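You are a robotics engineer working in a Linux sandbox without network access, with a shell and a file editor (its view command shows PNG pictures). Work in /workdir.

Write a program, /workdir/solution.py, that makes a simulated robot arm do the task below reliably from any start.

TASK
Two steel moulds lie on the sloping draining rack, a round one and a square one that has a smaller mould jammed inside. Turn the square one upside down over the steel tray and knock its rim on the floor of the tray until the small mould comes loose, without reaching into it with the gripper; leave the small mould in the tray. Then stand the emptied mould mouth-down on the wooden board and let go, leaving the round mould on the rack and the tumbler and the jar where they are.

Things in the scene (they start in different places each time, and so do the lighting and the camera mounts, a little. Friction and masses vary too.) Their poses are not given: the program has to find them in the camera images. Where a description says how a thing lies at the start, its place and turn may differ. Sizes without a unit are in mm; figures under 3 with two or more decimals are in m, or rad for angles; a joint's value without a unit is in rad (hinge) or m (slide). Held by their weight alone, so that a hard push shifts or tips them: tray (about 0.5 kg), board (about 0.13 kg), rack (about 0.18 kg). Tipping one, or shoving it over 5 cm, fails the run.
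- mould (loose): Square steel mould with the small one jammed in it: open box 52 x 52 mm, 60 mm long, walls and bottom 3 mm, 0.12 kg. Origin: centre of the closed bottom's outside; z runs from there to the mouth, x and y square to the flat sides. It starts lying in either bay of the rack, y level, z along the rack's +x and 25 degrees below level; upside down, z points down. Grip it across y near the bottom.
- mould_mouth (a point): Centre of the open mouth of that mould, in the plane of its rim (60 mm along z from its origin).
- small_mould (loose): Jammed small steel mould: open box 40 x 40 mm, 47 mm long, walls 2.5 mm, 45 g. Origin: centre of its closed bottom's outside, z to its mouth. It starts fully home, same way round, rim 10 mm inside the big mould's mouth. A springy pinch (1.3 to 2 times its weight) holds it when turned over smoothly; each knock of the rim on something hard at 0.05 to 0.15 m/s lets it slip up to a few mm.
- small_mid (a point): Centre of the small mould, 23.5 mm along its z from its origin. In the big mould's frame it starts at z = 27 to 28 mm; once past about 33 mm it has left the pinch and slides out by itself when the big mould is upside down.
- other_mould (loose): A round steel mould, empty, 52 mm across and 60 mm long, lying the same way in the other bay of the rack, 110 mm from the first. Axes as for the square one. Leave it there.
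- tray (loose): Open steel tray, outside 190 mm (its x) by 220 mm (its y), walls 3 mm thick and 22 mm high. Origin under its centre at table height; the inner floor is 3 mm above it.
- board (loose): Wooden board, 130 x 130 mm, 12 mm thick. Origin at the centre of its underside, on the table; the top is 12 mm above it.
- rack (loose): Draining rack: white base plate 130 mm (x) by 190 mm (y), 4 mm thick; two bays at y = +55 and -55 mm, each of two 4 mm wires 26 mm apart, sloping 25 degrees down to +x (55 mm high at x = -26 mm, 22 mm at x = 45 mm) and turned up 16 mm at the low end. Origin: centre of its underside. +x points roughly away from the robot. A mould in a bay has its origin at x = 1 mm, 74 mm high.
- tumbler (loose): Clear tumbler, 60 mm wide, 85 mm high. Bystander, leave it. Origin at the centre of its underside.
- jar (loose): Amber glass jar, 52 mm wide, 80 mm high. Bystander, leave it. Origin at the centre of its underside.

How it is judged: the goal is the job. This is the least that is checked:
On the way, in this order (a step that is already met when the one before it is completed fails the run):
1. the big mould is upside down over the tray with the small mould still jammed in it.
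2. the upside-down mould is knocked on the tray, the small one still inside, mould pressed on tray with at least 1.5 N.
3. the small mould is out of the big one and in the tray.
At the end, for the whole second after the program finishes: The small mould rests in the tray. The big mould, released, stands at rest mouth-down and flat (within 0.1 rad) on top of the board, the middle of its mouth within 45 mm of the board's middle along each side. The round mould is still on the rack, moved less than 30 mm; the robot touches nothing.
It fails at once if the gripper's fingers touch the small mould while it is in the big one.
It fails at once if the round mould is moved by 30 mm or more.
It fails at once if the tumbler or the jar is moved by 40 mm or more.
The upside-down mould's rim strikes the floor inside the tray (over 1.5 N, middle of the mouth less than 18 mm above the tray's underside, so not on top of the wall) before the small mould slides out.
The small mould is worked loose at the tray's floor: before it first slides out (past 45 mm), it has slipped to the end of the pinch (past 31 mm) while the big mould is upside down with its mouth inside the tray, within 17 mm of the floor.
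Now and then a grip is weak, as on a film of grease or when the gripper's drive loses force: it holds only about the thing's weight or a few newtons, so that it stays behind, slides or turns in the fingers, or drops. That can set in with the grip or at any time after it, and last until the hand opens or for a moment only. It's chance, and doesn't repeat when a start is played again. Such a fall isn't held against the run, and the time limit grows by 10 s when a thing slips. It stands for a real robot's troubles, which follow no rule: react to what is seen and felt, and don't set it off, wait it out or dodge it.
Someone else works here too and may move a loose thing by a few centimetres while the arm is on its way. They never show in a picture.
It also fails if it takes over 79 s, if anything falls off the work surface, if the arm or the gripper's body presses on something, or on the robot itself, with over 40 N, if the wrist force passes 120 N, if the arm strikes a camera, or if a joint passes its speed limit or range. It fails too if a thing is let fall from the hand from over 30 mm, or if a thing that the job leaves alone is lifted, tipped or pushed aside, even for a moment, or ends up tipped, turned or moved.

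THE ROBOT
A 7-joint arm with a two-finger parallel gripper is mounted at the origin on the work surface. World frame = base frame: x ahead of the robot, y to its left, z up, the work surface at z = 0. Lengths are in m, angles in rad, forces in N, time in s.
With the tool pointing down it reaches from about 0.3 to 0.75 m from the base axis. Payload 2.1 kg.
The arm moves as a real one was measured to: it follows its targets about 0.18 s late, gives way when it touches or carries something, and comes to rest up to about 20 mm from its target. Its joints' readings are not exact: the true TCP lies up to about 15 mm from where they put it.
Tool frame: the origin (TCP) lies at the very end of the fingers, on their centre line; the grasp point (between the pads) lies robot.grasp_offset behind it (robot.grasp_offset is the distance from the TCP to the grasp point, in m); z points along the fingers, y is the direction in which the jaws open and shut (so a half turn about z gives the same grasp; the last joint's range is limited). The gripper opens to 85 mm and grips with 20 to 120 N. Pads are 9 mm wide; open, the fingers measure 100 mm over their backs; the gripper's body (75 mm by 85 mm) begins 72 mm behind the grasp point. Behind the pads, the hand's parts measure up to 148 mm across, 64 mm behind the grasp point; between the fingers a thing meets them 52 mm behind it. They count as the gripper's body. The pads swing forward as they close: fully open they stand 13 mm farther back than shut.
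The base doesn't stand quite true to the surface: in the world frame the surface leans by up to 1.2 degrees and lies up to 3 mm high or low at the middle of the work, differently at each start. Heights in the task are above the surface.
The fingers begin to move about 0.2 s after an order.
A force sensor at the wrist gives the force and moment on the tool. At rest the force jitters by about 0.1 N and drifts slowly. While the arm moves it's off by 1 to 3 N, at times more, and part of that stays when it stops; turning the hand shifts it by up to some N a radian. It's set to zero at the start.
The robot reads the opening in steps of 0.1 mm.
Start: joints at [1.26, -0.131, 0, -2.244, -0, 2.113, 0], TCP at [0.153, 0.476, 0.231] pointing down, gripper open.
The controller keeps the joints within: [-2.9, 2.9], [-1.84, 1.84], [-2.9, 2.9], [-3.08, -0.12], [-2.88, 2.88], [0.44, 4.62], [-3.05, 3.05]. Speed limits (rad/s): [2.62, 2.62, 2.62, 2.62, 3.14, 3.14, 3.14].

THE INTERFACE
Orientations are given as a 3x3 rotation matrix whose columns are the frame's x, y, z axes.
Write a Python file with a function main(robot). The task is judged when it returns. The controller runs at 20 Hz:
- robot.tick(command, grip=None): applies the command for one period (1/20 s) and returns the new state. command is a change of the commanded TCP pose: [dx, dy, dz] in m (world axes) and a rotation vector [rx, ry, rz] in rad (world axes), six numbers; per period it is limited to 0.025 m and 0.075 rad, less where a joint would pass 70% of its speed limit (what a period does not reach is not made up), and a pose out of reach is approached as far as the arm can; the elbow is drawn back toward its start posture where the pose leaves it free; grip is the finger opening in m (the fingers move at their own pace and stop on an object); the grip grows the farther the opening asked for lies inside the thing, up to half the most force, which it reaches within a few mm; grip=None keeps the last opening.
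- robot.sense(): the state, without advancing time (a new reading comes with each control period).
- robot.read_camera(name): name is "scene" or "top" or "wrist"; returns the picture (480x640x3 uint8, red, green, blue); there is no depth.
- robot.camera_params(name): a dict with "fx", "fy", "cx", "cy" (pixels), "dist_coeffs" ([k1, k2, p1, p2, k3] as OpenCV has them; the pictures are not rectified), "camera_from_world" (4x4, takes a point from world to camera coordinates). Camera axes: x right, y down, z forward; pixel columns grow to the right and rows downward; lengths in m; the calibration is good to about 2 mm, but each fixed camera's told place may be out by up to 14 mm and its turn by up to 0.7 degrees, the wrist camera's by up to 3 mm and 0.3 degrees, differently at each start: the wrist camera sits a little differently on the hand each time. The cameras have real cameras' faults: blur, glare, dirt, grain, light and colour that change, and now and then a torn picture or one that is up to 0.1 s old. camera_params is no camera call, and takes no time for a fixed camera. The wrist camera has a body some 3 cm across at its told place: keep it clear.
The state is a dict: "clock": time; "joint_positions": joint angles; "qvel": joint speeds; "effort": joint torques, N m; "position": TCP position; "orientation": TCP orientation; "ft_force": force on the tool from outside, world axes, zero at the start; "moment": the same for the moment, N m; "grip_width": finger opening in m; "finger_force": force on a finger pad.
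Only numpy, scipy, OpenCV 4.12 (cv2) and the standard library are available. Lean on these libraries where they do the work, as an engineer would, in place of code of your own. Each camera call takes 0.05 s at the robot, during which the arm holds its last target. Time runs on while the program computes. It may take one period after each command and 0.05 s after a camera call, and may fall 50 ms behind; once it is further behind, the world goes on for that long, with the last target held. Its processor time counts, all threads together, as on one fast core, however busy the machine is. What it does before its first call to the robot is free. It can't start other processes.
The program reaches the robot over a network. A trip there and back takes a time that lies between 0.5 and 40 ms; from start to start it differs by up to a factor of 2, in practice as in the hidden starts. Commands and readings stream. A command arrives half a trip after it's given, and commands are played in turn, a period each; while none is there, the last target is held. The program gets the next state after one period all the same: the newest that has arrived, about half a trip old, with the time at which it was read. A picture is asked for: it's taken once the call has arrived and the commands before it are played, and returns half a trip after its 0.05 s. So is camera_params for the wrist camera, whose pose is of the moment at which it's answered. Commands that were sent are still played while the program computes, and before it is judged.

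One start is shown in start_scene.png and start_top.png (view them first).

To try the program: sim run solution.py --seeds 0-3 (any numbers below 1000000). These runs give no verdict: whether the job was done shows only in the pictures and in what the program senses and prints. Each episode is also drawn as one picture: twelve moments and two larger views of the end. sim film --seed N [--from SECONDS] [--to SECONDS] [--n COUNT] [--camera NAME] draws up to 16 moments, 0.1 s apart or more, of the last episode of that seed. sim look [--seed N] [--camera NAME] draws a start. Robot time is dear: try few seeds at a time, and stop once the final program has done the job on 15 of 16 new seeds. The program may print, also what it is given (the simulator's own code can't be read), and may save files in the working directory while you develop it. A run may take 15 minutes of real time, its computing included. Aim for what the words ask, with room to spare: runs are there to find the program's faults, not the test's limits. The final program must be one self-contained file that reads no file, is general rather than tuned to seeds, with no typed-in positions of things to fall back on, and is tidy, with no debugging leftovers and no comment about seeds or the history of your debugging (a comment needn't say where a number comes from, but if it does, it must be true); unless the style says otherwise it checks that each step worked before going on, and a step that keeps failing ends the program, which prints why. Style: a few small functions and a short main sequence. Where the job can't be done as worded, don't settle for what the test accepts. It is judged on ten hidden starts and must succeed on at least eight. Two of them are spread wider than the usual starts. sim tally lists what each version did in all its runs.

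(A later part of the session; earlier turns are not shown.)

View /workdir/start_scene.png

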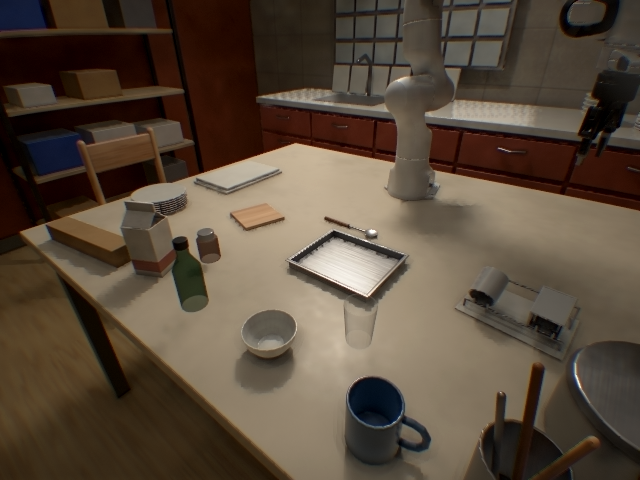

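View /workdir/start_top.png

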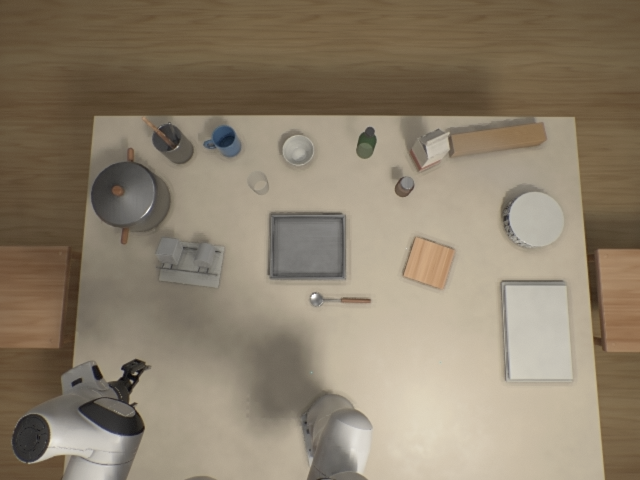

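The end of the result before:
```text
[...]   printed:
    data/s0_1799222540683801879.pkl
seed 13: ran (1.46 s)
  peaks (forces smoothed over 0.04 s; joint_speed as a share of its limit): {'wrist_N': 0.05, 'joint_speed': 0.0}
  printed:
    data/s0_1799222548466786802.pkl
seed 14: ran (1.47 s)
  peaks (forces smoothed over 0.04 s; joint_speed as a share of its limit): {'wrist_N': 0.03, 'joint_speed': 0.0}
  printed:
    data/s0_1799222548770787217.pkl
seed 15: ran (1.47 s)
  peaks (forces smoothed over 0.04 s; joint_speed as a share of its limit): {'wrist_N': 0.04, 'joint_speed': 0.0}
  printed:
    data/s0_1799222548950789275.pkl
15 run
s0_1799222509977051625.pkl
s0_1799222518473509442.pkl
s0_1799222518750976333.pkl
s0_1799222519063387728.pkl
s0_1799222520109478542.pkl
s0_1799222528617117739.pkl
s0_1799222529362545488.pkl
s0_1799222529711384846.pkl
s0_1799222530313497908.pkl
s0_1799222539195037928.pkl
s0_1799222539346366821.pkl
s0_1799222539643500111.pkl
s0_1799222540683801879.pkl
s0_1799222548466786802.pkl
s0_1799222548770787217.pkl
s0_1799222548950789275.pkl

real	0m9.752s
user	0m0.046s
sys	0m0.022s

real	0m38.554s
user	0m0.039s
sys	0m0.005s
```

```bash
cd /workdir; cat > m.py <<'E'
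import pickle,glob,cv2,numpy as np
fs=sorted(glob.glob('data/s0_*'))
ims=[]
for f in fs:
    d=pickle.load(open(f,'rb')); p=d['top_p']
    K=np.array([[p['fx'],0,p['cx']],[0,p['fy'],p['cy']],[0,0,1]]);T=p['camera_from_world']
    xs=np.arange(.85,.15,-.002); ys=np.arange(.6,-.6,-.002)
    X,Y=np.meshgrid(xs,ys,indexing='ij')
    P=np.stack([X,Y,0*X],-1).reshape(-1,3)
    uv=cv2.projectPoints(P,cv2.Rodrigues(T[:3,:3])[0],T[:3,3],K,p['dist_coeffs'])[0].reshape(*X.shape,2).astype('f4')
    ims.append(cv2.remap(d['top'],uv,None,cv2.INTER_CUBIC)[...,::-1])
for k in range(2):
    cv2.imwrite(f'pics/m{k}.png',np.vstack([np.hstack(ims[8*k+i:8*k+i+2]) for i in range(0,8,2)]))
s=d['s'];Tw=np.eye(4);Tw[:3,:3]=s['orientation'];Tw[:3,3]=s['position']
print(np.linalg.inv(d['wrist_p']['camera_from_world']@Tw).round(4))
for c in('top','scene'):print(np.linalg.inv(d[c+'_p']['camera_from_world']).round(3))
E
python3 m.py
```

View /workdir/pics/m0.png

View /workdir/pics/m1.png

```text
[[-2.000e-04  9.663e-01  2.574e-01 -7.360e-02]
 [-1.000e+00  2.000e-04 -1.300e-03  1.800e-02]
 [-1.300e-03 -2.574e-01  9.663e-01 -1.727e-01]
 [ 0.000e+00  0.000e+00  0.000e+00  1.000e+00]]
[[-0.023 -0.993  0.119  0.413]
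 [-0.999  0.027  0.029 -0.01 ]
 [-0.032 -0.118 -0.992  1.226]
 [ 0.     0.     0.     1.   ]]
[[-0.6    0.375 -0.707  1.076]
 [ 0.8    0.293 -0.524  0.445]
 [ 0.01  -0.88  -0.475  0.445]
 [ 0.     0.     0.     1.   ]]
```

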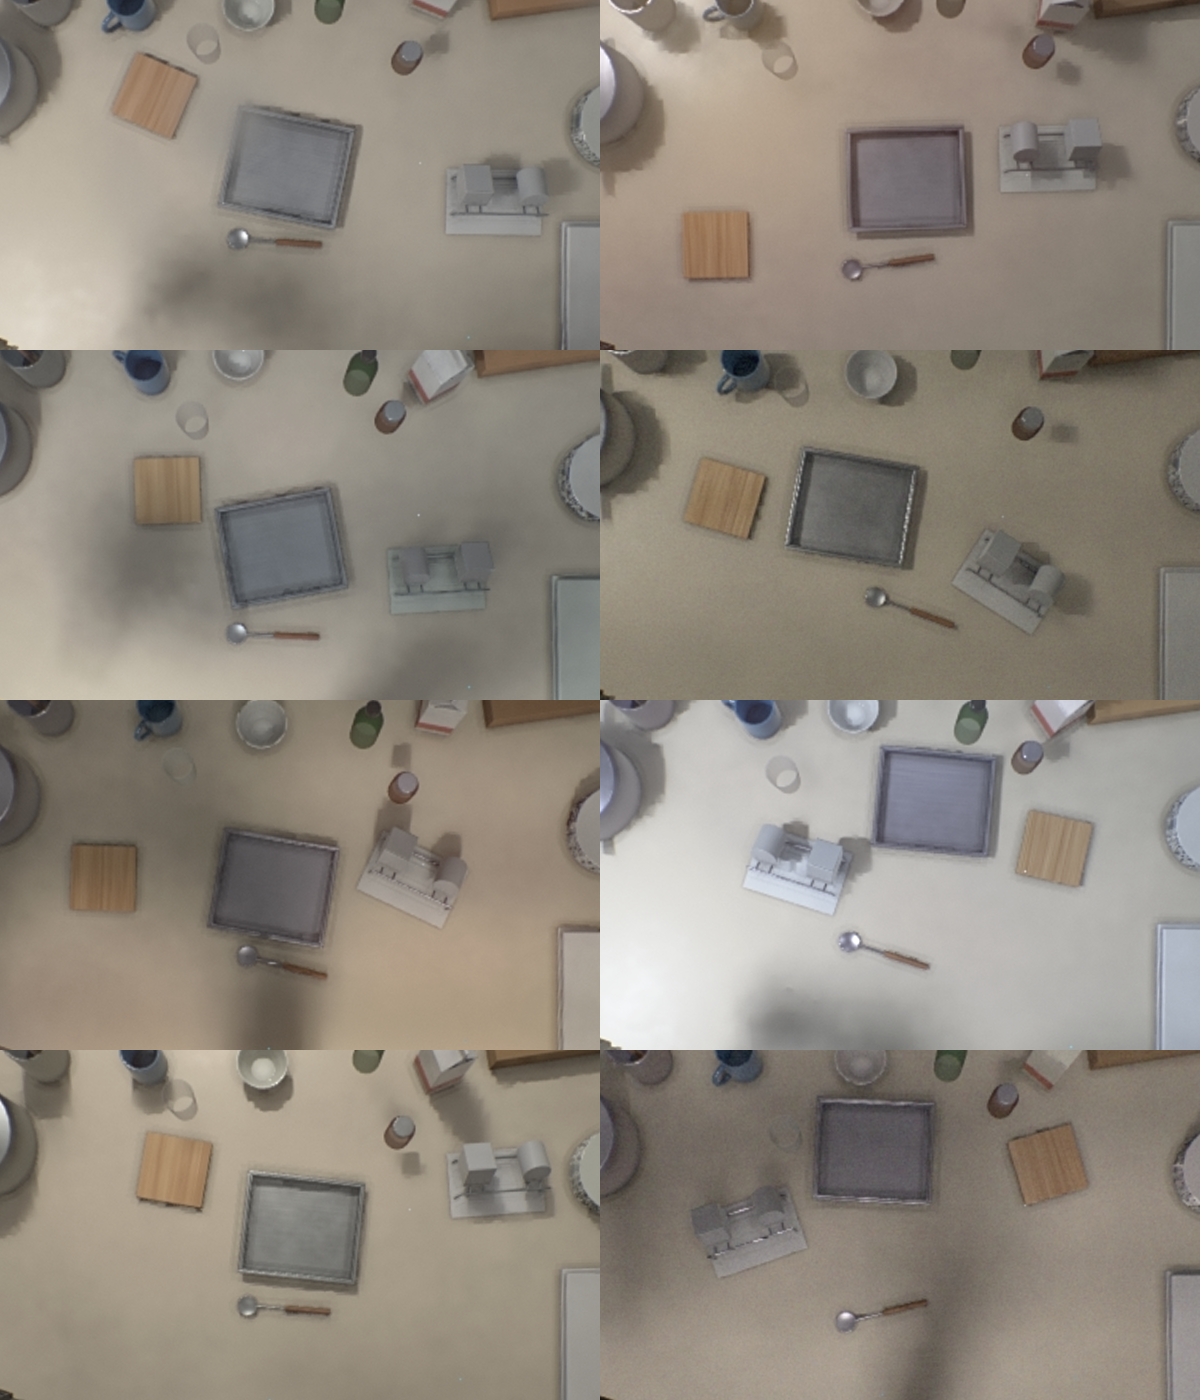

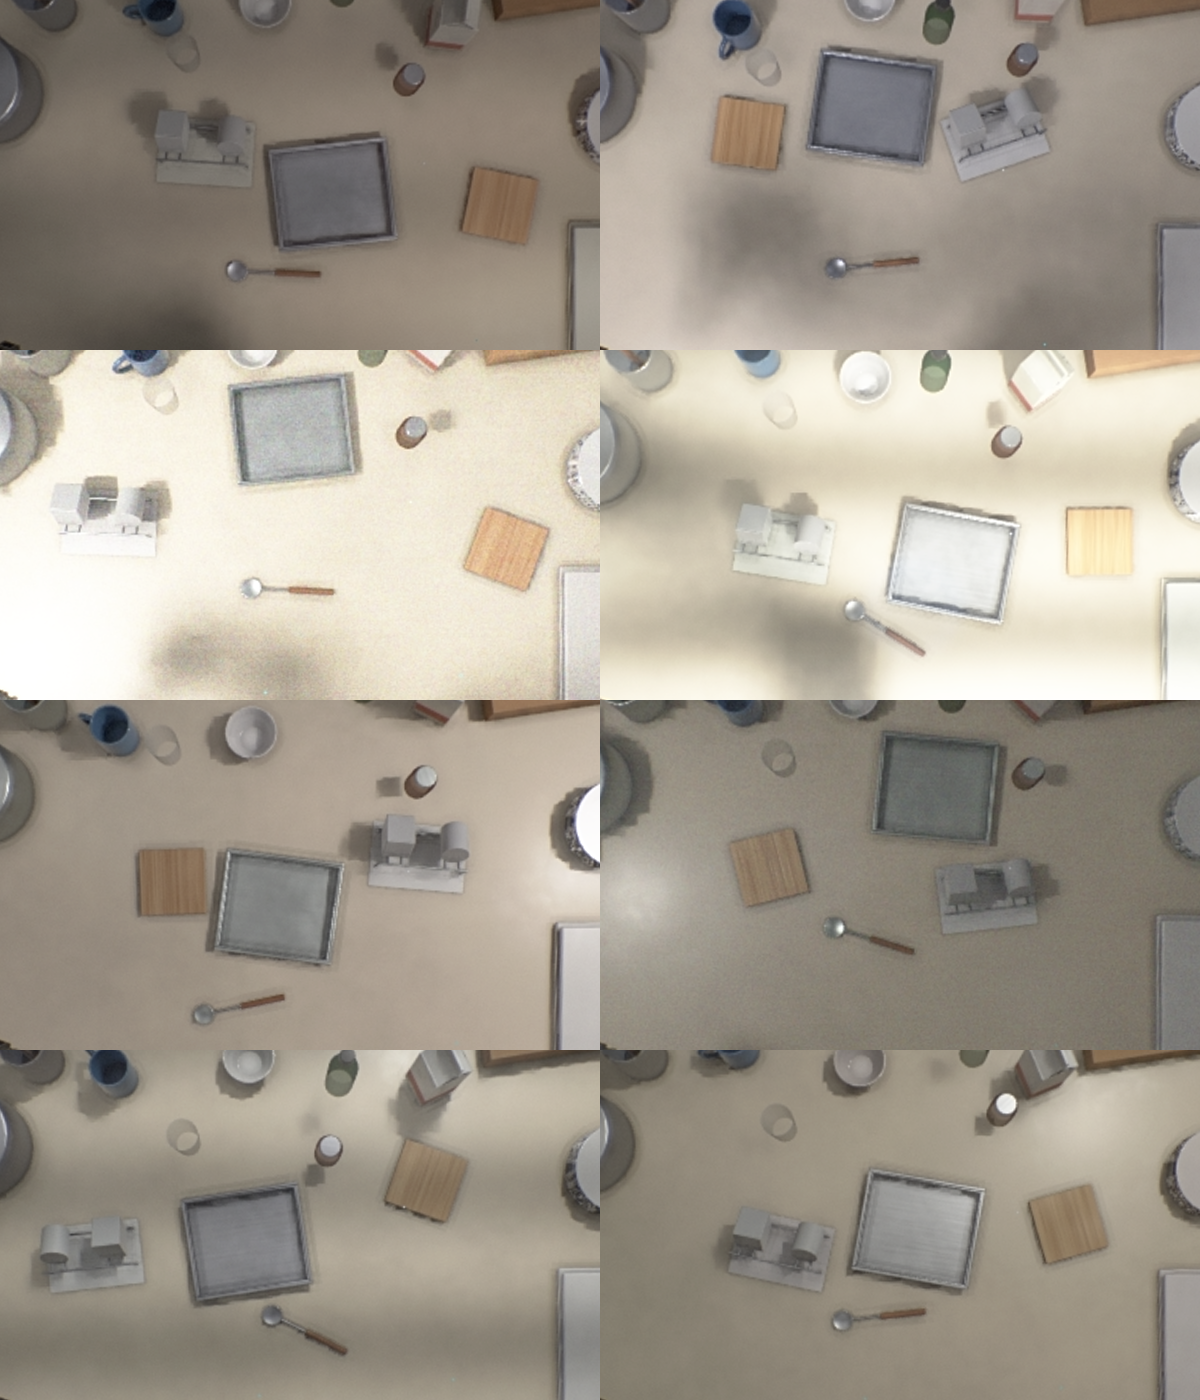

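```bash
cd /workdir; cat > t1.py <<'E'
import pickle,glob,cv2,numpy as np,time
from scipy.spatial.transform import Rotation as Rot
cv2.setNumThreads(1)
def proj(p,P):
    T=p['camera_from_world']; c=P@T[:3,:3].T+T[:3,3]
    x,y=c[...,0]/c[...,2],c[...,1]/c[...,2]
    k1,k2,p1,p2,k3=p['dist_coeffs']; r=x*x+y*y; g=1+r*(k1+r*(k2+r*k3))
    return np.stack([p['fx']*(x*g+2*p1*x*y+p2*(r+2*x*x))+p['cx'],p['fy']*(y*g+2*p2*x*y+p1*(r+2*y*y))+p['cy']],-1)
C=.004
X,Y=np.meshgrid(np.arange(.1,.95,C),np.arange(-.7,.7,C),indexing='ij')
def find(d,size,h,sign,yaws,excl):
    uv=proj(d['top_p'],np.stack([X,Y,0*X+h],-1)).astype('f4')
    im=np.log(cv2.remap(cv2.GaussianBlur(d['top'].astype('f4'),(0,0),.8),uv,None,cv2.INTER_LINEAR)+8)
    blue=sign*(im[...,2]-im[...,0])
    gx,gy=cv2.Sobel(blue,-1,0,1)/8,cv2.Sobel(blue,-1,1,0)/8
    best=[]
    g=np.arange(-40,41)*C; A,B=np.meshgrid(g,g,indexing='ij')
    for yaw in yaws:
        c,s=np.cos(yaw),np.sin(yaw); a,b=c*A+s*B,-s*A+c*B
        tot=[]
        for u,v,su,sv,gr in((a,b,size[0],size[1],c*gx+s*gy),(b,a,size[1],size[0],-s*gx+c*gy)):
            k=np.exp(-.5*((abs(u)-su/2)/.003)**2)*(abs(v)<sv/2)*-np.sign(u); k/=abs(k).sum()
            tot.append(cv2.filter2D(np.tanh(gr/.015),-1,k.astype('f4')))
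        t=(tot[0]+tot[1])/2
        t[(np.hypot(X,Y)>.82)|(np.hypot(X,Y)<.3)|(X<.2)]=-1
        for e in excl: t[np.hypot(X-e[0],Y-e[1])<.13]=-1
        best.append(t)
    best=np.array(best); k,i,j=np.unravel_index(best.argmax(),best.shape)
    sec=best.max(0)[np.hypot(X-X[i,j],Y-Y[i,j])>.04].max()
    return X[i,j],Y[i,j],yaws[k],best.max(),sec
if __name__=='__main__':
  for f in sorted(glob.glob('data/s0_*')):
    d=pickle.load(open(f,'rb')); t0=time.time()
    t=find(d,(.19,.22),.02,1,np.radians(np.arange(-45,46,5)),[])
    b=find(d,(.13,.13),.012,-1,np.radians(np.arange(-45,46,5)),[t])
    r=find(d,(.13,.19),.004,1,np.radians(np.arange(-60,61,5)),[t,b])
    print(np.round(t,2),np.round(b,2),np.round(r,2),round(time.time()-t0,2))
E
python3 t1.py
cat > kin.py <<'E'
import numpy as np
from scipy.spatial.transform import Rotation as Rot
DH=[(0,.333,0),(0,0,-np.pi/2),(0,.316,np.pi/2),(.0825,0,np.pi/2),(-.0825,.384,-np.pi/2),(0,0,np.pi/2),(.088,0,np.pi/2)]
def frames(q):
    T=np.eye(4);o=[]
    for (a,d,al),t in zip(DH,q):
        ca,sa,c,s=np.cos(al),np.sin(al),np.cos(t),np.sin(t)
        T=T@np.array([[c,-s,0,a],[s*ca,c*ca,-sa,-d*sa],[s*sa,c*sa,ca,d*ca],[0,0,0,1]]);o.append(T)
    return o
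if __name__=='__main__':
    import pickle,glob
    for f in sorted(glob.glob('data/s0_*'))[:3]:
        s=pickle.load(open(f,'rb'))['s'];T=np.eye(4);T[:3,:3]=s['orientation'];T[:3,3]=s['position']
        print((np.linalg.inv(frames(s['joint_positions'])[-1])@T).round(4))
E
python3 kin.py
```

```text
[ 0.51  0.03 -0.17  0.65  0.49] [ 0.66  0.29 -0.44  0.99  0.54] [ 0.45 -0.38  0.    0.84  0.47] 0.88
[ 0.48 -0.02  0.    0.6   0.48] [0.36 0.36 0.   0.99 0.48] [ 0.54 -0.29  0.    0.78  0.48] 0.92
[0.45 0.04 0.17 0.89 0.68] [0.57 0.26 0.   0.99 0.46] [ 0.39 -0.27  0.09  0.78  0.62] 0.91
[ 0.54  0.1  -0.17  0.74  0.47] [ 0.55  0.34 -0.26  0.98  0.64] [ 0.39 -0.22 -0.61  0.88  0.46] 0.75
[ 0.48  0.05 -0.17  0.84  0.48] [0.5  0.39 0.   0.99 0.5 ] [ 0.49 -0.22 -0.44  0.85  0.48] 0.64
[ 0.64 -0.06 -0.09  0.89  0.48] [ 0.55 -0.3  -0.26  0.99  0.53] [ 0.51  0.2  -0.26  0.89  0.51] 0.67
[ 0.5  -0.   -0.09  0.71  0.47] [ 0.61  0.25 -0.17  0.99  0.47] [ 0.59 -0.39  0.09  0.77  0.5 ] 0.65
[0.64 0.06 0.   0.83 0.5 ] [ 0.62 -0.29  0.26  0.99  0.44] [0.49 0.3  0.35 0.8  0.45] 0.65
[ 0.46 -0.07  0.09  0.66  0.5 ] [ 0.44 -0.39 -0.17  0.98  0.51] [ 0.55  0.19 -0.09  0.79  0.48] 0.63
[ 0.63  0.06 -0.17  0.9   0.49] [ 0.58  0.3  -0.17  0.99  0.52] [ 0.58 -0.19  0.35  0.9   0.52] 0.67
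[0.69 0.02 0.09 0.85 0.48] [ 0.45 -0.41 -0.35  1.    0.47] [0.51 0.38 0.   0.58 0.46] 0.69
[ 0.42 -0.1  -0.17  0.7   0.43] [ 0.47 -0.39  0.    0.96  0.45] [ 0.46  0.23 -0.17  0.84  0.46] 0.65
[ 0.44  0.04 -0.17  0.79  0.51] [0.48 0.25 0.   0.99 0.64] [ 0.54 -0.24 -0.09  0.85  0.49] 0.83
[ 0.67 -0.07 -0.09  0.82  0.46] [0.52 0.26 0.26 0.99 0.42] [ 0.46 -0.17  0.09  0.93  0.47] 0.75
[0.47 0.11 0.17 0.81 0.49] [ 0.59 -0.25 -0.35  0.99  0.38] [0.44 0.41 0.09 0.86 0.47] 0.89
[ 0.49 -0.04 -0.17  0.7   0.48] [ 0.5  -0.33  0.26  0.98  0.41] [ 0.45  0.24 -0.17  0.89  0.49] 0.96
[[ 1.      0.     -0.     -0.    ]
 [-0.      1.     -0.     -0.    ]
 [ 0.      0.      1.      0.2984]
 [ 0.      0.      0.      1.    ]]
[[ 1.      0.      0.      0.    ]
 [-0.      1.     -0.     -0.    ]
 [-0.      0.      1.      0.2984]
 [ 0.      0.      0.      1.    ]]
[[ 1.      0.     -0.     -0.    ]
 [-0.      1.     -0.     -0.    ]
 [ 0.      0.      1.      0.2984]
 [ 0.      0.      0.      1.    ]]
```

```bash
cd /workdir; cat >> kin.py <<'E'
Q0=np.array([1.26,-.131,0,-2.244,0,2.113,0])
LO=np.array([-2.9,-1.84,-2.9,-3.08,-2.88,.44,-3.05]);HI=np.array([2.9,1.84,2.9,-.12,2.88,4.62,3.05])
def fk(q):
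    F=frames(q);T=F[-1];p=T[:3,3]+.2984*T[:3,2]
    J=np.array([np.r_[np.cross(f[:3,2],p-f[:3,3]),f[:3,2]] for f in F]).T
    return p,T[:3,:3],J
def ik(p,R,q=None):
    if q is None: q=Q0.copy(); q[0]=np.arctan2(p[1],p[0])
    for i in range(150):
        a,B,J=fk(q);e=np.r_[p-a,Rot.from_matrix(R@B.T).as_rotvec()]
        Ji=J.T@np.linalg.inv(J@J.T+1e-4*np.eye(6))
        n=np.zeros(7);n[2]=-q[2]
        dq=Ji@e+.1*(np.eye(7)-Ji@J)@n
        q=np.clip(q+dq*min(1,.15/abs(dq).max()),LO,HI)
    return q,np.linalg.norm(e)
def tool(yaw,pitch): # pitch below level
    return Rot.from_euler('ZY',[yaw,pitch-np.pi/2]).as_matrix()@np.diag([1,-1,-1])
E
cat > t2.py <<'E'
from kin import *
np.set_printoptions(precision=2,suppress=True)
for pos,yaw in(((.39,-.16),-.5),((.36,-.16),-.4),((.39,-.2),.3),((.45,-.3),0),((.45,.45),-.4),((.6,.44),0)):
  for pit in(45,55,65,75):
    print(pos,yaw,pit,*ik(np.r_[pos,.052],tool(yaw,np.radians(pit))))
print()
for pos in((.42,0),(.6,0),(.68,0),(.68,.3)):
  for lean in (25,35,45):
   for y in (0,.8,1.57):
    q,e=ik(np.r_[pos,.06],tool(np.arctan2(pos[1],pos[0])+y,np.radians(90+lean)));print(pos,lean,y,q,round(e,3))
E
python3 t2.py | tail -n +13
```

```text
(0.45, -0.3) 0 45 [-0.71  0.2  -0.   -2.5   1.94  2.62 -2.54] 5.601314314908683e-09
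(0.45, -0.3) 0 55 [-0.62  0.19 -0.   -2.46  1.66  2.8  -2.2 ] 1.6339404596632079e-09
(0.45, -0.3) 0 65 [-0.57  0.19  0.   -2.47  1.14  2.89 -1.65] 1.5686309606353784e-09
(0.45, -0.3) 0 75 [-0.6   0.2   0.   -2.45  0.49  2.83 -1.05] 1.9294875306948665e-09
(0.45, 0.45) -0.4 45 [ 1.04  0.54  0.   -1.97 -1.11  2.24  2.28] 5.348708956973737e-10
(0.45, 0.45) -0.4 55 [ 0.97  0.49 -0.   -1.98 -0.93  2.37  2.1 ] 9.192653825619809e-10
(0.45, 0.45) -0.4 65 [ 0.91  0.47 -0.   -1.99 -0.7   2.45  1.85] 2.613764696341806e-09
(0.45, 0.45) -0.4 75 [ 0.86  0.46 -0.   -1.97 -0.41  2.48  1.58] 3.1660158336405406e-09
(0.6, 0.44) 0 45 [ 0.71  0.62 -0.   -1.85 -1.53  2.66  2.07] 7.855945480351218e-09
(0.6, 0.44) 0 55 [ 0.68  0.62 -0.   -1.83 -1.1   2.73  1.65] 3.479315893758138e-08
(0.6, 0.44) 0 65 [ 0.68  0.63 -0.   -1.78 -0.63  2.68  1.21] 4.180809220475112e-08
(0.6, 0.44) 0 75 [ 0.67  0.67 -0.   -1.65 -0.28  2.51  0.88] 8.238513180821375e-09

(0.42, 0) 25 0 [ 0.    0.27  0.   -2.2   0.    2.03 -0.  ] 0.0
(0.42, 0) 25 0.8 [ 0.15  0.2   0.   -2.31 -0.31  2.14 -0.44] 0.0
(0.42, 0) 25 1.57 [ 0.2   0.05  0.   -2.56 -0.66  2.4  -0.83] 0.0
(0.42, 0) 35 0 [ 0.    0.42  0.   -2.    0.    1.81  0.  ] 0.0
(0.42, 0) 35 0.8 [ 0.2   0.33  0.   -2.16 -0.35  1.94 -0.38] 0.0
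(0.42, 0) 35 1.57 [ 0.3   0.12  0.   -2.5  -0.78  2.25 -0.66] 0.0
(0.42, 0) 45 0 [ 0.    0.58  0.   -1.79  0.    1.59  0.  ] 0.0
(0.42, 0) 45 0.8 [ 0.25  0.47  0.   -1.99 -0.38  1.75 -0.34] 0.0
(0.42, 0) 45 1.57 [ 0.4   0.23  0.   -2.42 -0.85  2.08 -0.53] 0.0
(0.6, 0) 25 0 [-0.    0.76 -0.   -1.37  0.    1.7   0.  ] 0.0
(0.6, 0) 25 0.8 [ 0.12  0.66  0.   -1.58 -0.28  1.87 -0.55] 0.0
(0.6, 0) 25 1.57 [ 0.16  0.46  0.   -1.95 -0.57  2.25 -1.02] 0.0
(0.6, 0) 35 0 [-0.    1.02 -0.   -0.94  0.    1.36  0.  ] 0.0
(0.6, 0) 35 0.8 [ 0.17  0.82  0.   -1.33 -0.35  1.63 -0.52] 0.0
(0.6, 0) 35 1.57 [ 0.23  0.52  0.   -1.89 -0.71  2.12 -0.87] 0.0
(0.6, 0) 45 0 [ 0.    1.31 -0.   -0.48  0.    1.01  0.  ] 0.03
(0.6, 0) 45 0.8 [ 0.21  1.03  0.   -1.01 -0.41  1.37 -0.53] 0.0
(0.6, 0) 45 1.57 [ 0.3   0.6   0.   -1.81 -0.82  1.97 -0.76] 0.0
(0.68, 0) 25 0 [ 0.    1.25 -0.   -0.5   0.    1.31  0.  ] 0.009
(0.68, 0) 25 0.8 [ 0.11  0.97  0.   -1.03 -0.27  1.65 -0.62] 0.0
(0.68, 0) 25 1.57 [ 0.15  0.67  0.   -1.6  -0.52  2.13 -1.11] 0.0
(0.68, 0) 35 0 [ 0.    1.28 -0.   -0.48  0.    1.16 -0.  ] 0.059
(0.68, 0) 35 0.8 [ 0.24  1.3  -0.29 -0.48 -0.11  1.3  -0.71] 0.012
(0.68, 0) 35 1.57 [ 0.21  0.73  0.   -1.53 -0.67  2.01 -0.99] 0.0
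(0.68, 0) 45 0 [ 0.    1.32 -0.   -0.46  0.    1.01 -0.  ] 0.107
(0.68, 0) 45 0.8 [ 0.33  1.32 -0.43 -0.54 -0.06  1.21 -0.73] 0.054
(0.68, 0) 45 1.57 [ 0.27  0.81  0.   -1.45 -0.79  1.88 -0.89] 0.0
(0.68, 0.3) 25 0 [ 0.42  1.26  0.   -0.48  0.    1.32  0.  ] 0.07
(0.68, 0.3) 25 0.8 [ 0.6   1.28 -0.26 -0.48 -0.03  1.43 -0.73] 0.034
(0.68, 0.3) 25 1.57 [ 0.56  0.88  0.   -1.23 -0.48  2.   -1.2 ] 0.0
(0.68, 0.3) 35 0 [ 0.42  1.29 -0.   -0.46 -0.    1.17  0.  ] 0.12
(0.68, 0.3) 35 0.8 [ 0.67  1.31 -0.37 -0.49 -0.02  1.32 -0.74] 0.074
(0.68, 0.3) 35 1.57 [ 0.62  0.95  0.   -1.14 -0.63  1.88 -1.1 ] 0.0
(0.68, 0.3) 45 0 [ 0.42  1.32 -0.   -0.45  0.    1.02  0.  ] 0.168
(0.68, 0.3) 45 0.8 [ 0.73  1.37 -0.49 -0.46 -0.02  1.2  -0.76] 0.111
(0.68, 0.3) 45 1.57 [ 0.68  1.06  0.   -1.02 -0.77  1.75 -1.03] 0.0
```

```bash
cd /workdir; cat > t2.py <<'E'
from kin import *
np.set_printoptions(precision=2,suppress=True)
def path(q,p1,R1,n=40,g=.05):
    p0,R0,_=fk(q);w=Rot.from_matrix(R1@R0.T).as_rotvec();mx=0;er=0
    for i in range(1,n+20):
        t=min(1,i/n);s=t*t*(3-2*t);p=p0+s*(p1-p0);R=Rot.from_rotvec(w*s).as_matrix()@R0;q_=q
        for k in range(3):
            a,B,J=fk(q);e=np.r_[p-a,Rot.from_matrix(R@B.T).as_rotvec()]
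            Ji=J.T@np.linalg.inv(J@J.T+1e-4*np.eye(6))
            q=np.clip(q+Ji@e+(k==0)*g*(np.eye(7)-Ji@J)@(Q0-q),LO,HI)
        mx=max(mx,abs(q-q_).max()*20);er=max(er,np.linalg.norm(e))
    return q,round(mx,2),round(er,4)
for pos,yaw in(((.39,-.16),-.5),((.36,-.16),-.4),((.39,-.2),.3),((.39,.2),-.3),((.45,-.3),0),((.45,.45),-.4),((.6,-.44),0)):
  for pit in(55,65,75):
    q=path(Q0,np.r_[pos[0],pos[1],.23],tool(yaw,np.pi/2),60)[0]
    q,*r=path(q,np.r_[pos,.052],tool(yaw,np.radians(pit)))
    print(pos,yaw,pit,q,*r,np.linalg.svd(fk(q)[2])[1][-1].round(3))
E
python3 t2.py
```

```text
(0.39, -0.16) -0.5 55 [ 0.87 -0.41 -1.51 -2.82 -2.37  2.76  2.06] 8.74 0.0015 0.062
(0.39, -0.16) -0.5 65 [-0.03  0.02 -0.56 -2.65 -2.2   3.2   2.13] 4.05 0.0002 0.017
(0.39, -0.16) -0.5 75 [ 0.15 -0.09 -0.64 -2.86 -0.54  3.04  0.53] 0.74 0.0 0.065
(0.36, -0.16) -0.4 55 [ 0.02  0.12 -0.48 -3.08 -0.11  3.88  0.07] 6.35 0.1063 0.092
(0.36, -0.16) -0.4 65 [-0.07 -0.09 -0.33 -3.08  0.09  3.44 -0.1 ] 6.08 0.0166 0.049
(0.36, -0.16) -0.4 75 [-0.01 -0.15 -0.55 -2.95 -0.53  3.07  0.35] 0.78 0.0 0.075
(0.39, -0.2) 0.3 55 [ 0.85 -0.6  -1.81 -2.89 -0.33  3.2  -1.02] 1.12 0.0 0.086
(0.39, -0.2) 0.3 65 [ 0.87 -0.41 -1.66 -2.84 -0.25  3.07 -0.9 ] 0.95 0.0 0.065
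(0.39, -0.2) 0.3 75 [ 0.9  -0.24 -1.53 -2.77 -0.11  2.91 -0.84] 0.83 0.0 0.042
(0.39, 0.2) -0.3 55 [ 0.82 -0.01 -0.22 -2.73 -1.56  2.67  2.36] 1.72 0.0 0.117
(0.39, 0.2) -0.3 65 [ 0.77 -0.02 -0.27 -2.73 -1.22  2.81  1.95] 1.27 0.0 0.103
(0.39, 0.2) -0.3 75 [ 0.78 -0.02 -0.3  -2.73 -0.67  2.83  1.41] 0.6 0.0 0.129
(0.45, -0.3) 0 55 [ 0.25  0.3  -0.89 -2.47  1.74  2.6  -2.15] 2.58 0.0001 0.131
(0.45, -0.3) 0 65 [ 0.08  0.25 -0.66 -2.44  1.3   2.76 -1.74] 1.52 0.0 0.107
(0.45, -0.3) 0 75 [ 0.    0.24 -0.58 -2.42  0.76  2.75 -1.24] 0.8 0.0 0.112
(0.45, 0.45) -0.4 55 [ 1.66  0.63 -0.74 -2.04 -0.38  2.58  1.77] 0.63 0.0 0.163
(0.45, 0.45) -0.4 65 [ 1.51  0.56 -0.63 -2.03 -0.2   2.57  1.54] 0.44 0.0 0.165
(0.45, 0.45) -0.4 75 [ 1.34  0.52 -0.5  -1.99 -0.02  2.52  1.32] 0.39 0.0 0.171
(0.6, -0.44) 0 55 [-0.46  0.64 -0.26 -1.81  1.27  2.62 -1.72] 0.88 0.0 0.163
(0.6, -0.44) 0 65 [-0.48  0.65 -0.22 -1.76  0.83  2.61 -1.32] 0.67 0.0 0.165
(0.6, -0.44) 0 75 [-0.43  0.7  -0.29 -1.63  0.55  2.46 -1.03] 0.52 0.0 0.153
```

```bash
cd /workdir; (sed -n '1,/^if __name__/p' t1.py | head -n -1; cat <<'E'
import os
def tool(yaw,pitch):
    return Rot.from_euler('ZY',[yaw,pitch-np.pi/2]).as_matrix()@np.diag([1,-1,-1])
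class Arm:
    def __init__(s,r):
        s.r=r;s.s=r.sense();s.p=s.s['position'].copy();s.R=s.s['orientation'].copy();s.log=[]
    def tick(s,d=np.zeros(6),grip=None):
        s.s=s.r.tick(d,grip);s.log.append((s.p.copy(),s.R.copy(),d,s.s))
    def move(s,p,R,v=.35,w=1.):
        dp=p-s.p;dw=Rot.from_matrix(R@s.R.T).as_rotvec()
        n=int(max(np.linalg.norm(dp)/v,np.linalg.norm(dw)/w,.2)*1.5*20)
        t=np.linspace(0,1,n+1)
        for f in np.diff(t*t*(3-2*t)):
            s.p=s.p+f*dp;s.R=Rot.from_rotvec(f*dw).as_matrix()@s.R;s.tick(f*np.r_[dp,dw])
    def err(s): return np.r_[s.p-s.s['position'],Rot.from_matrix(s.R@s.s['orientation'].T).as_rotvec()]
    def settle(s):
        for i in range(8): s.tick()
        print('  e0',(s.err()*1000).round(1))
        for i in range(16):
            s.tick(.12*s.err())
            if i%4==3:print('    ',(s.err()*1000).round(1))
        print('  q',s.s['joint_positions'].round(2),s.s['clock'],s.s['ft_force'].round(2))
def main(robot):
    np.set_printoptions(suppress=True)
    a=Arm(robot);d={'top':robot.read_camera('top'),'top_p':robot.camera_params('top')}
    t=find(d,(.19,.22),.02,1,np.radians(np.arange(-45,46,5)),[])
    b=find(d,(.13,.13),.012,-1,np.radians(np.arange(-45,46,5)),[t])
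    r=find(d,(.13,.19),.004,1,np.radians(np.arange(-60,61,5)),[t,b])
    d.update(t=t,b=b,r=r,v=[])
    def snap(): d['v'].append((robot.read_camera('wrist'),robot.camera_params('wrist'),a.s))
    u=np.array([np.cos(r[2]),np.sin(r[2]),0]);n=np.array([-u[1],u[0],0]);c=np.r_[r[:2],0]
    a.move(c+[0,0,.2]+.03*u,tool(r[2],np.radians(85)));a.settle();snap()
    a.move(c+[0,0,.13]+.055*n,tool(r[2],np.radians(75)));a.settle();snap()
    a.move(c+[0,0,.13]-.055*n,tool(r[2],np.radians(75)));a.settle();snap()
    a.move(a.p+[0,0,.06],a.R)
    sd=np.sign(r[1]-t[1])
    a.move(np.r_[t[:2],.18],tool(np.arctan2(t[1],t[0])-sd*np.pi/2,np.radians(140)));a.settle();snap()
    d['top2']=robot.read_camera('top')
    a.move(np.r_[b[:2],.18],tool(np.arctan2(b[1],b[0])-sd*np.pi/2,np.radians(140)));a.settle();snap()
    d['log']=a.log
    pickle.dump(d,open('data/p1_%d.pkl'%time.time_ns(),'wb'))
E
) > probe1.py; time sim run probe1.py --seeds 1-4
cat > m.py <<'E'
import pickle,glob,cv2,numpy as np
rows=[]
for f in sorted(glob.glob('data/p1_*')):
    d=pickle.load(open(f,'rb'))
    rows.append([v[0][...,::-1] for v in d['v']])
cv2.imwrite('pics/m0.png',np.vstack([np.hstack([r[i][:400,80:560] for i in (0,1,3,4)]) for r in rows]))
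E
python3 m.py
```

View /workdir/pics/m0.png

```text
seed 1: ran (16.6 s, 0.56 s of it while the program computed)
  peaks (forces smoothed over 0.04 s; joint_speed as a share of its limit): {'wrist_N': 2.88, 'joint_speed': 0.44}
  printed:
      e0 [ 5.8 -6.2  1.6 -2.3 -4.4 11.7]
         [ 5.5 -6.2  0.7 -2.2 -2.8 10.6]
         [ 4.1 -3.9 -0.1 -2.3 -0.5  6.3]
         [ 2.  -1.2 -0.3 -0.5 -0.6  2.6]
         [ 0.3  0.3  0.3  1.1 -2.4  0.3]
      q [-0.1  -0.16 -0.48 -2.36 -0.03  2.29 -0.65] 5.1667 [-7.21 -0.29 -0.3 ]
      e0 [ -6.2   6.8   9.4   4.6 -25.3  -1.4]
         [ -8.6   7.8   3.3   7.1 -11.    0. ]
         [-6.6  6.   1.7  5.6 -5.8  0.7]
         [-2.8  2.5  0.6  2.4 -1.   0.6]
         [-0.3 -0.  -0.6  0.5  3.4  0.4]
      q [-0.24 -0.27 -0.34 -2.75  0.17  2.7  -0.81] 6.8333 [-7.89 -0.33 -1.62]
      e0 [ 8.2 -4.7 -4.   5.7 18.3  2.7]
         [ 5.9 -7.2 -3.6  5.4 17.  -2.1]
         [ 4.5 -5.1 -4.3  3.7 13.8 -1. ]
         [ 2.2 -1.7 -2.7  2.3  6.1  0.1]
         [ 0.2  0.5  0.   1.6 -1.2  0.3]
      q [-0.41 -0.04 -0.34 -2.49  0.35  2.6  -1.12] 8.55 [-7.91 -0.19 -1.1 ]
      e0 [  1.9   2.6   6.4 -20.2  -4.5  16.5]
         [  1.3   3.3   5.9 -17.4  -4.9  15.6]
         [  0.7   1.1   4.6 -12.8  -3.7   9.1]
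         [ 0.1 -0.7  2.5 -5.3 -2.   2.8]
         [-0.4 -1.   1.4 -0.7 -1.3  0.1]
      q [ 0.25  0.1   0.28 -2.27 -0.81  1.79 -0.69] 12.8667 [1.32 6.4  0.88]
      e0 [ -3.    3.5  -1.6  14.   10.5 -11.4]
         [-4.   5.2 -4.  23.2 13.2 -9.7]
         [-0.8  3.9 -3.8 20.8  7.  -1.7]
         [ 1.   1.7 -2.6 12.5  1.8  2.1]
         [ 0.6  0.4 -1.3  4.2 -0.4  2.5]
      q [ 0.76  0.52  0.01 -1.66 -0.83  1.73 -0.9 ] 15.2333 [0.38 7.98 0.99]
seed 2: ran (17.34 s, 0.55 s of it while the program computed)
  peaks (forces smoothed over 0.04 s; joint_speed as a share of its limit): {'wrist_N': 3.1, 'joint_speed': 0.47}; upsets: ['tray was moved 19 mm at 11.4 s']
  printed:
      e0 [ 6.3 -4.8  1.6  4.  -4.7  1.4]
         [ 5.9 -5.1  0.7  4.1 -3.2  8.2]
         [ 4.1 -3.6 -0.   2.  -0.5  8.9]
         [ 1.8 -1.  -0.1  0.9 -0.3  5.7]
         [ 0.1  0.4  0.3  0.9 -1.5  2.5]
      q [-0.16 -0.25 -0.34 -2.46 -0.13  2.31  0.2 ] 5.0 [-3.69 -0.54 -0.46]
      e0 [ -5.9  -1.7   6.1 -16.1 -10.8 -23. ]
         [ -5.    2.3   5.5 -13.2  -9.  -15.3]
         [ -6.2   2.9   2.6  -7.4  -4.5 -14.8]
         [-6.8  2.5 -0.7 -1.5  1.5 -9.3]
         [-3.8  1.  -1.3  0.2  2.7 -4.1]
      q [-0.3  -0.24 -0.08 -2.75 -0.21  2.76  0.41] 6.6583 [-3.83 -0.8  -0.27]
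      e0 [ 4.6  5.7 -2.   9.5 -5.7 29.9]
         [ 3.3  3.4 -1.7 10.8 -6.2 23.2]
         [ 2.4  2.  -1.6  7.6 -3.3 14.5]
         [ 1.8  1.1 -1.4  3.4 -0.2  6.2]
         [ 0.8 -0.3 -1.4  0.3  1.9  0.6]
      q [-0.43 -0.3  -0.24 -2.81 -0.15  2.77  0.08] 8.3667 [-3.84 -0.58 -0.04]
      e0 [  4.4  -3.4   2.1 -27.4 -12.   10.5]
         [  3.6  -2.    0.9 -18.4 -10.3   8.8]
         [ 3.1 -1.  -0.2 -9.8 -7.5  7.5]
         [ 2.7 -0.  -0.9 -1.6 -5.2  6.6]
         [ 2.1  0.9 -1.4  5.4 -3.5  5.5]
      q [ 0.47  0.31  0.09 -1.98 -0.84  1.76 -0.79] 13.625 [ 0.09  1.62 -0.03]
      e0 [ -3.9   0.9   2.3  -1.2   5.4 -10.3]
         [-5.4  3.2 -0.2  6.5  8.5 -8.3]
         [-2.4  1.5 -0.8  5.7  5.6 -4.8]
         [ 0.3  0.4 -1.1  4.9  2.3 -0.8]
         [ 1.5  1.1 -1.7  6.1 -0.3  3.7]
      q [ 0.95  0.59 -0.08 -1.56 -0.78  1.73 -0.95] 15.9917 [-0.38  2.28  0.06]
seed 3: ran (17.51 s, 0.56 s of it while the program computed)
  peaks (forces smoothed over 0.04 s; joint_speed as a share of its limit): {'wrist_N': 2.79, 'joint_speed': 0.47}; upsets: ['tray was moved 25 mm at 2.5 s']
  printed:
      e0 [ 2.  -2.8  3.7  8.9 10.7  5.8]
         [ 0.6 -4.   4.   1.2 13.2  4.8]
         [-0.1 -4.   1.8 -7.2 12.4  4. ]
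         [-0.1 -2.1 -0.7 -7.1  8.3 -1.8]
         [ 0.1 -0.8 -1.4 -4.3  4.5 -9. ]
      q [-0.18  0.25 -0.34 -1.88  0.16  2.19 -0.6 ] 5.5083 [ 0.35 -2.21 -0.27]
      e0 [ -3.7   4.8   8.4   9.2 -42.    8.7]
         [ -4.4   7.2   0.5   9.6 -27.9  10.4]
         [ -2.2   3.8  -0.3   0.9 -19.2   4.7]
         [-0.4  0.5  0.4 -2.5 -8.6  0.4]
         [ 0.7 -1.   0.5 -2.4 -2.2 -1.2]
      q [-0.3   0.12 -0.14 -2.31  0.27  2.65 -0.66] 7.1667 [ 0.24 -2.34  0.06]
      e0 [11.  -0.4 -3.1 12.3 15.7  2.3]
         [ 6.6 -5.7 -3.3 10.1 17.9 -7.7]
         [ 3.6 -4.9 -3.8  4.3 17.4 -9.5]
         [ 0.7 -2.  -2.1 -2.2 14.2 -9. ]
         [ -1.5  -0.3   0.2  -4.9  10.5 -10.8]
      q [-0.53  0.26 -0.09 -2.1   0.34  2.55 -0.88] 8.875 [ 0.06 -2.36  0.19]
      e0 [ -0.9   0.3   4.9 -12.5   9.4  23.4]
         [-0.9  1.5  4.5 -9.   6.7 21.9]
         [-1.2 -0.   4.1 -6.2  2.3 13.2]
         [-1.6 -1.2  3.5 -2.6 -0.7  5. ]
         [-1.9 -1.1  3.   0.4 -2.6  1.4]
      q [ 0.25  0.17  0.12 -2.18 -0.82  1.79 -0.72] 13.1333 [-0.49 -0.39 -1.35]
      e0 [ 4.2  7.9 -2.2 -0.3  3.8 -6.8]
         [ 2.1  8.3 -3.3  3.5  7.6 -6.8]
         [ 0.4  5.  -4.   4.1 11.1 -9.2]
         [-1.9  1.6 -3.2  6.  13.3 -9.9]
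         [-3.   0.1 -1.7  8.3 12.5 -7. ]
      q [ 1.04  0.23  0.16 -2.09 -0.85  1.77 -0.74] 16.15 [-1.46 -0.09 -1.55]
seed 4: ran (17.64 s, 0.56 s of it while the program computed)
  peaks (forces smoothed over 0.04 s; joint_speed as a share of its limit): {'wrist_N': 2.97, 'joint_speed': 0.48}
  printed:
      e0 [ 4.8 -2.8  2.6 12.6  1.3  6.9]
         [ 4.3 -2.7  2.2 11.9  2.7  7.1]
         [ 1.9 -1.3  0.4  9.7  8.3  9.2]
         [ 0.1  0.2 -0.3  6.1  7.9  6.4]
         [-0.7  0.8  0.   3.2  3.1  3. ]
      q [-0.1   0.05 -0.33 -2.15  0.02  2.28 -0.  ] 5.2167 [ 1.63  6.61 -0.61]
      e0 [ -6.4  -2.4   9.8 -22.7 -26.2 -27.8]
         [ -7.6   1.4   3.5 -18.5 -15.6 -23.7]
         [ -5.6   2.5   0.2  -9.5 -12.1 -14.6]
         [-2.1  0.7 -0.7 -3.5 -6.4 -5.8]
         [ 0.5 -0.7 -0.6 -1.3 -1.8 -0.9]
      q [-0.17 -0.   -0.15 -2.48 -0.08  2.74  0.18] 6.8833 [ 1.46  6.83 -1.03]
      e0 [ 5.8  6.  -0.7 11.8 -3.  25.9]
         [ 2.5  0.5 -0.7  8.6 -1.  19.6]
         [ 1.  -2.  -0.8  3.2  2.4 14.4]
         [ 1.2 -1.6 -0.8  1.   4.2  7. ]
         [ 1.6 -0.8 -0.8  0.9  4.6  1.9]
      q [-0.36 -0.01 -0.18 -2.5   0.06  2.75 -0.15] 8.6 [ 1.12  6.41 -1.26]
      e0 [  7.9  -1.5   1.3 -31.9  -6.2  11.7]
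         [  7.2  -0.9   0.8 -28.7  -5.9  10.8]
         [  4.3  -0.8   0.4 -19.8  -3.5   3.9]
         [ 1.5 -0.5  0.6 -8.6 -3.7 -0.9]
         [-0.2 -0.2  1.  -1.7 -4.  -2. ]
      q [ 0.37  0.15  0.16 -2.2  -0.82  1.79 -0.72] 13.5667 [1.05 1.82 1.66]
      e0 [-4.2  4.4 -0.8 15.3 15.4 -6. ]
         [-5.4  6.1 -3.  23.5 19.6 -4.4]
         [-1.9  4.3 -2.8 20.1 12.2  0.6]
         [ 0.1  1.3 -1.5 10.3  4.8  1.5]
         [ 0.1 -0.  -0.4  3.   0.5  1.6]
      q [ 1.01  0.53 -0.02 -1.65 -0.82  1.73 -0.91] 16.2833 [1.72 0.38 1.77]
seed 1 drawn, picture: /workdir/pics/film_20_1.png
seed 2 drawn, picture: /workdir/pics/film_20_2.png
seed 3 drawn, picture: /workdir/pics/film_20_3.png
seed 4 drawn, picture: /workdir/pics/film_20_4.png
4 run

real	0m45.919s
user	0m0.049s
sys	0m0.013s
```

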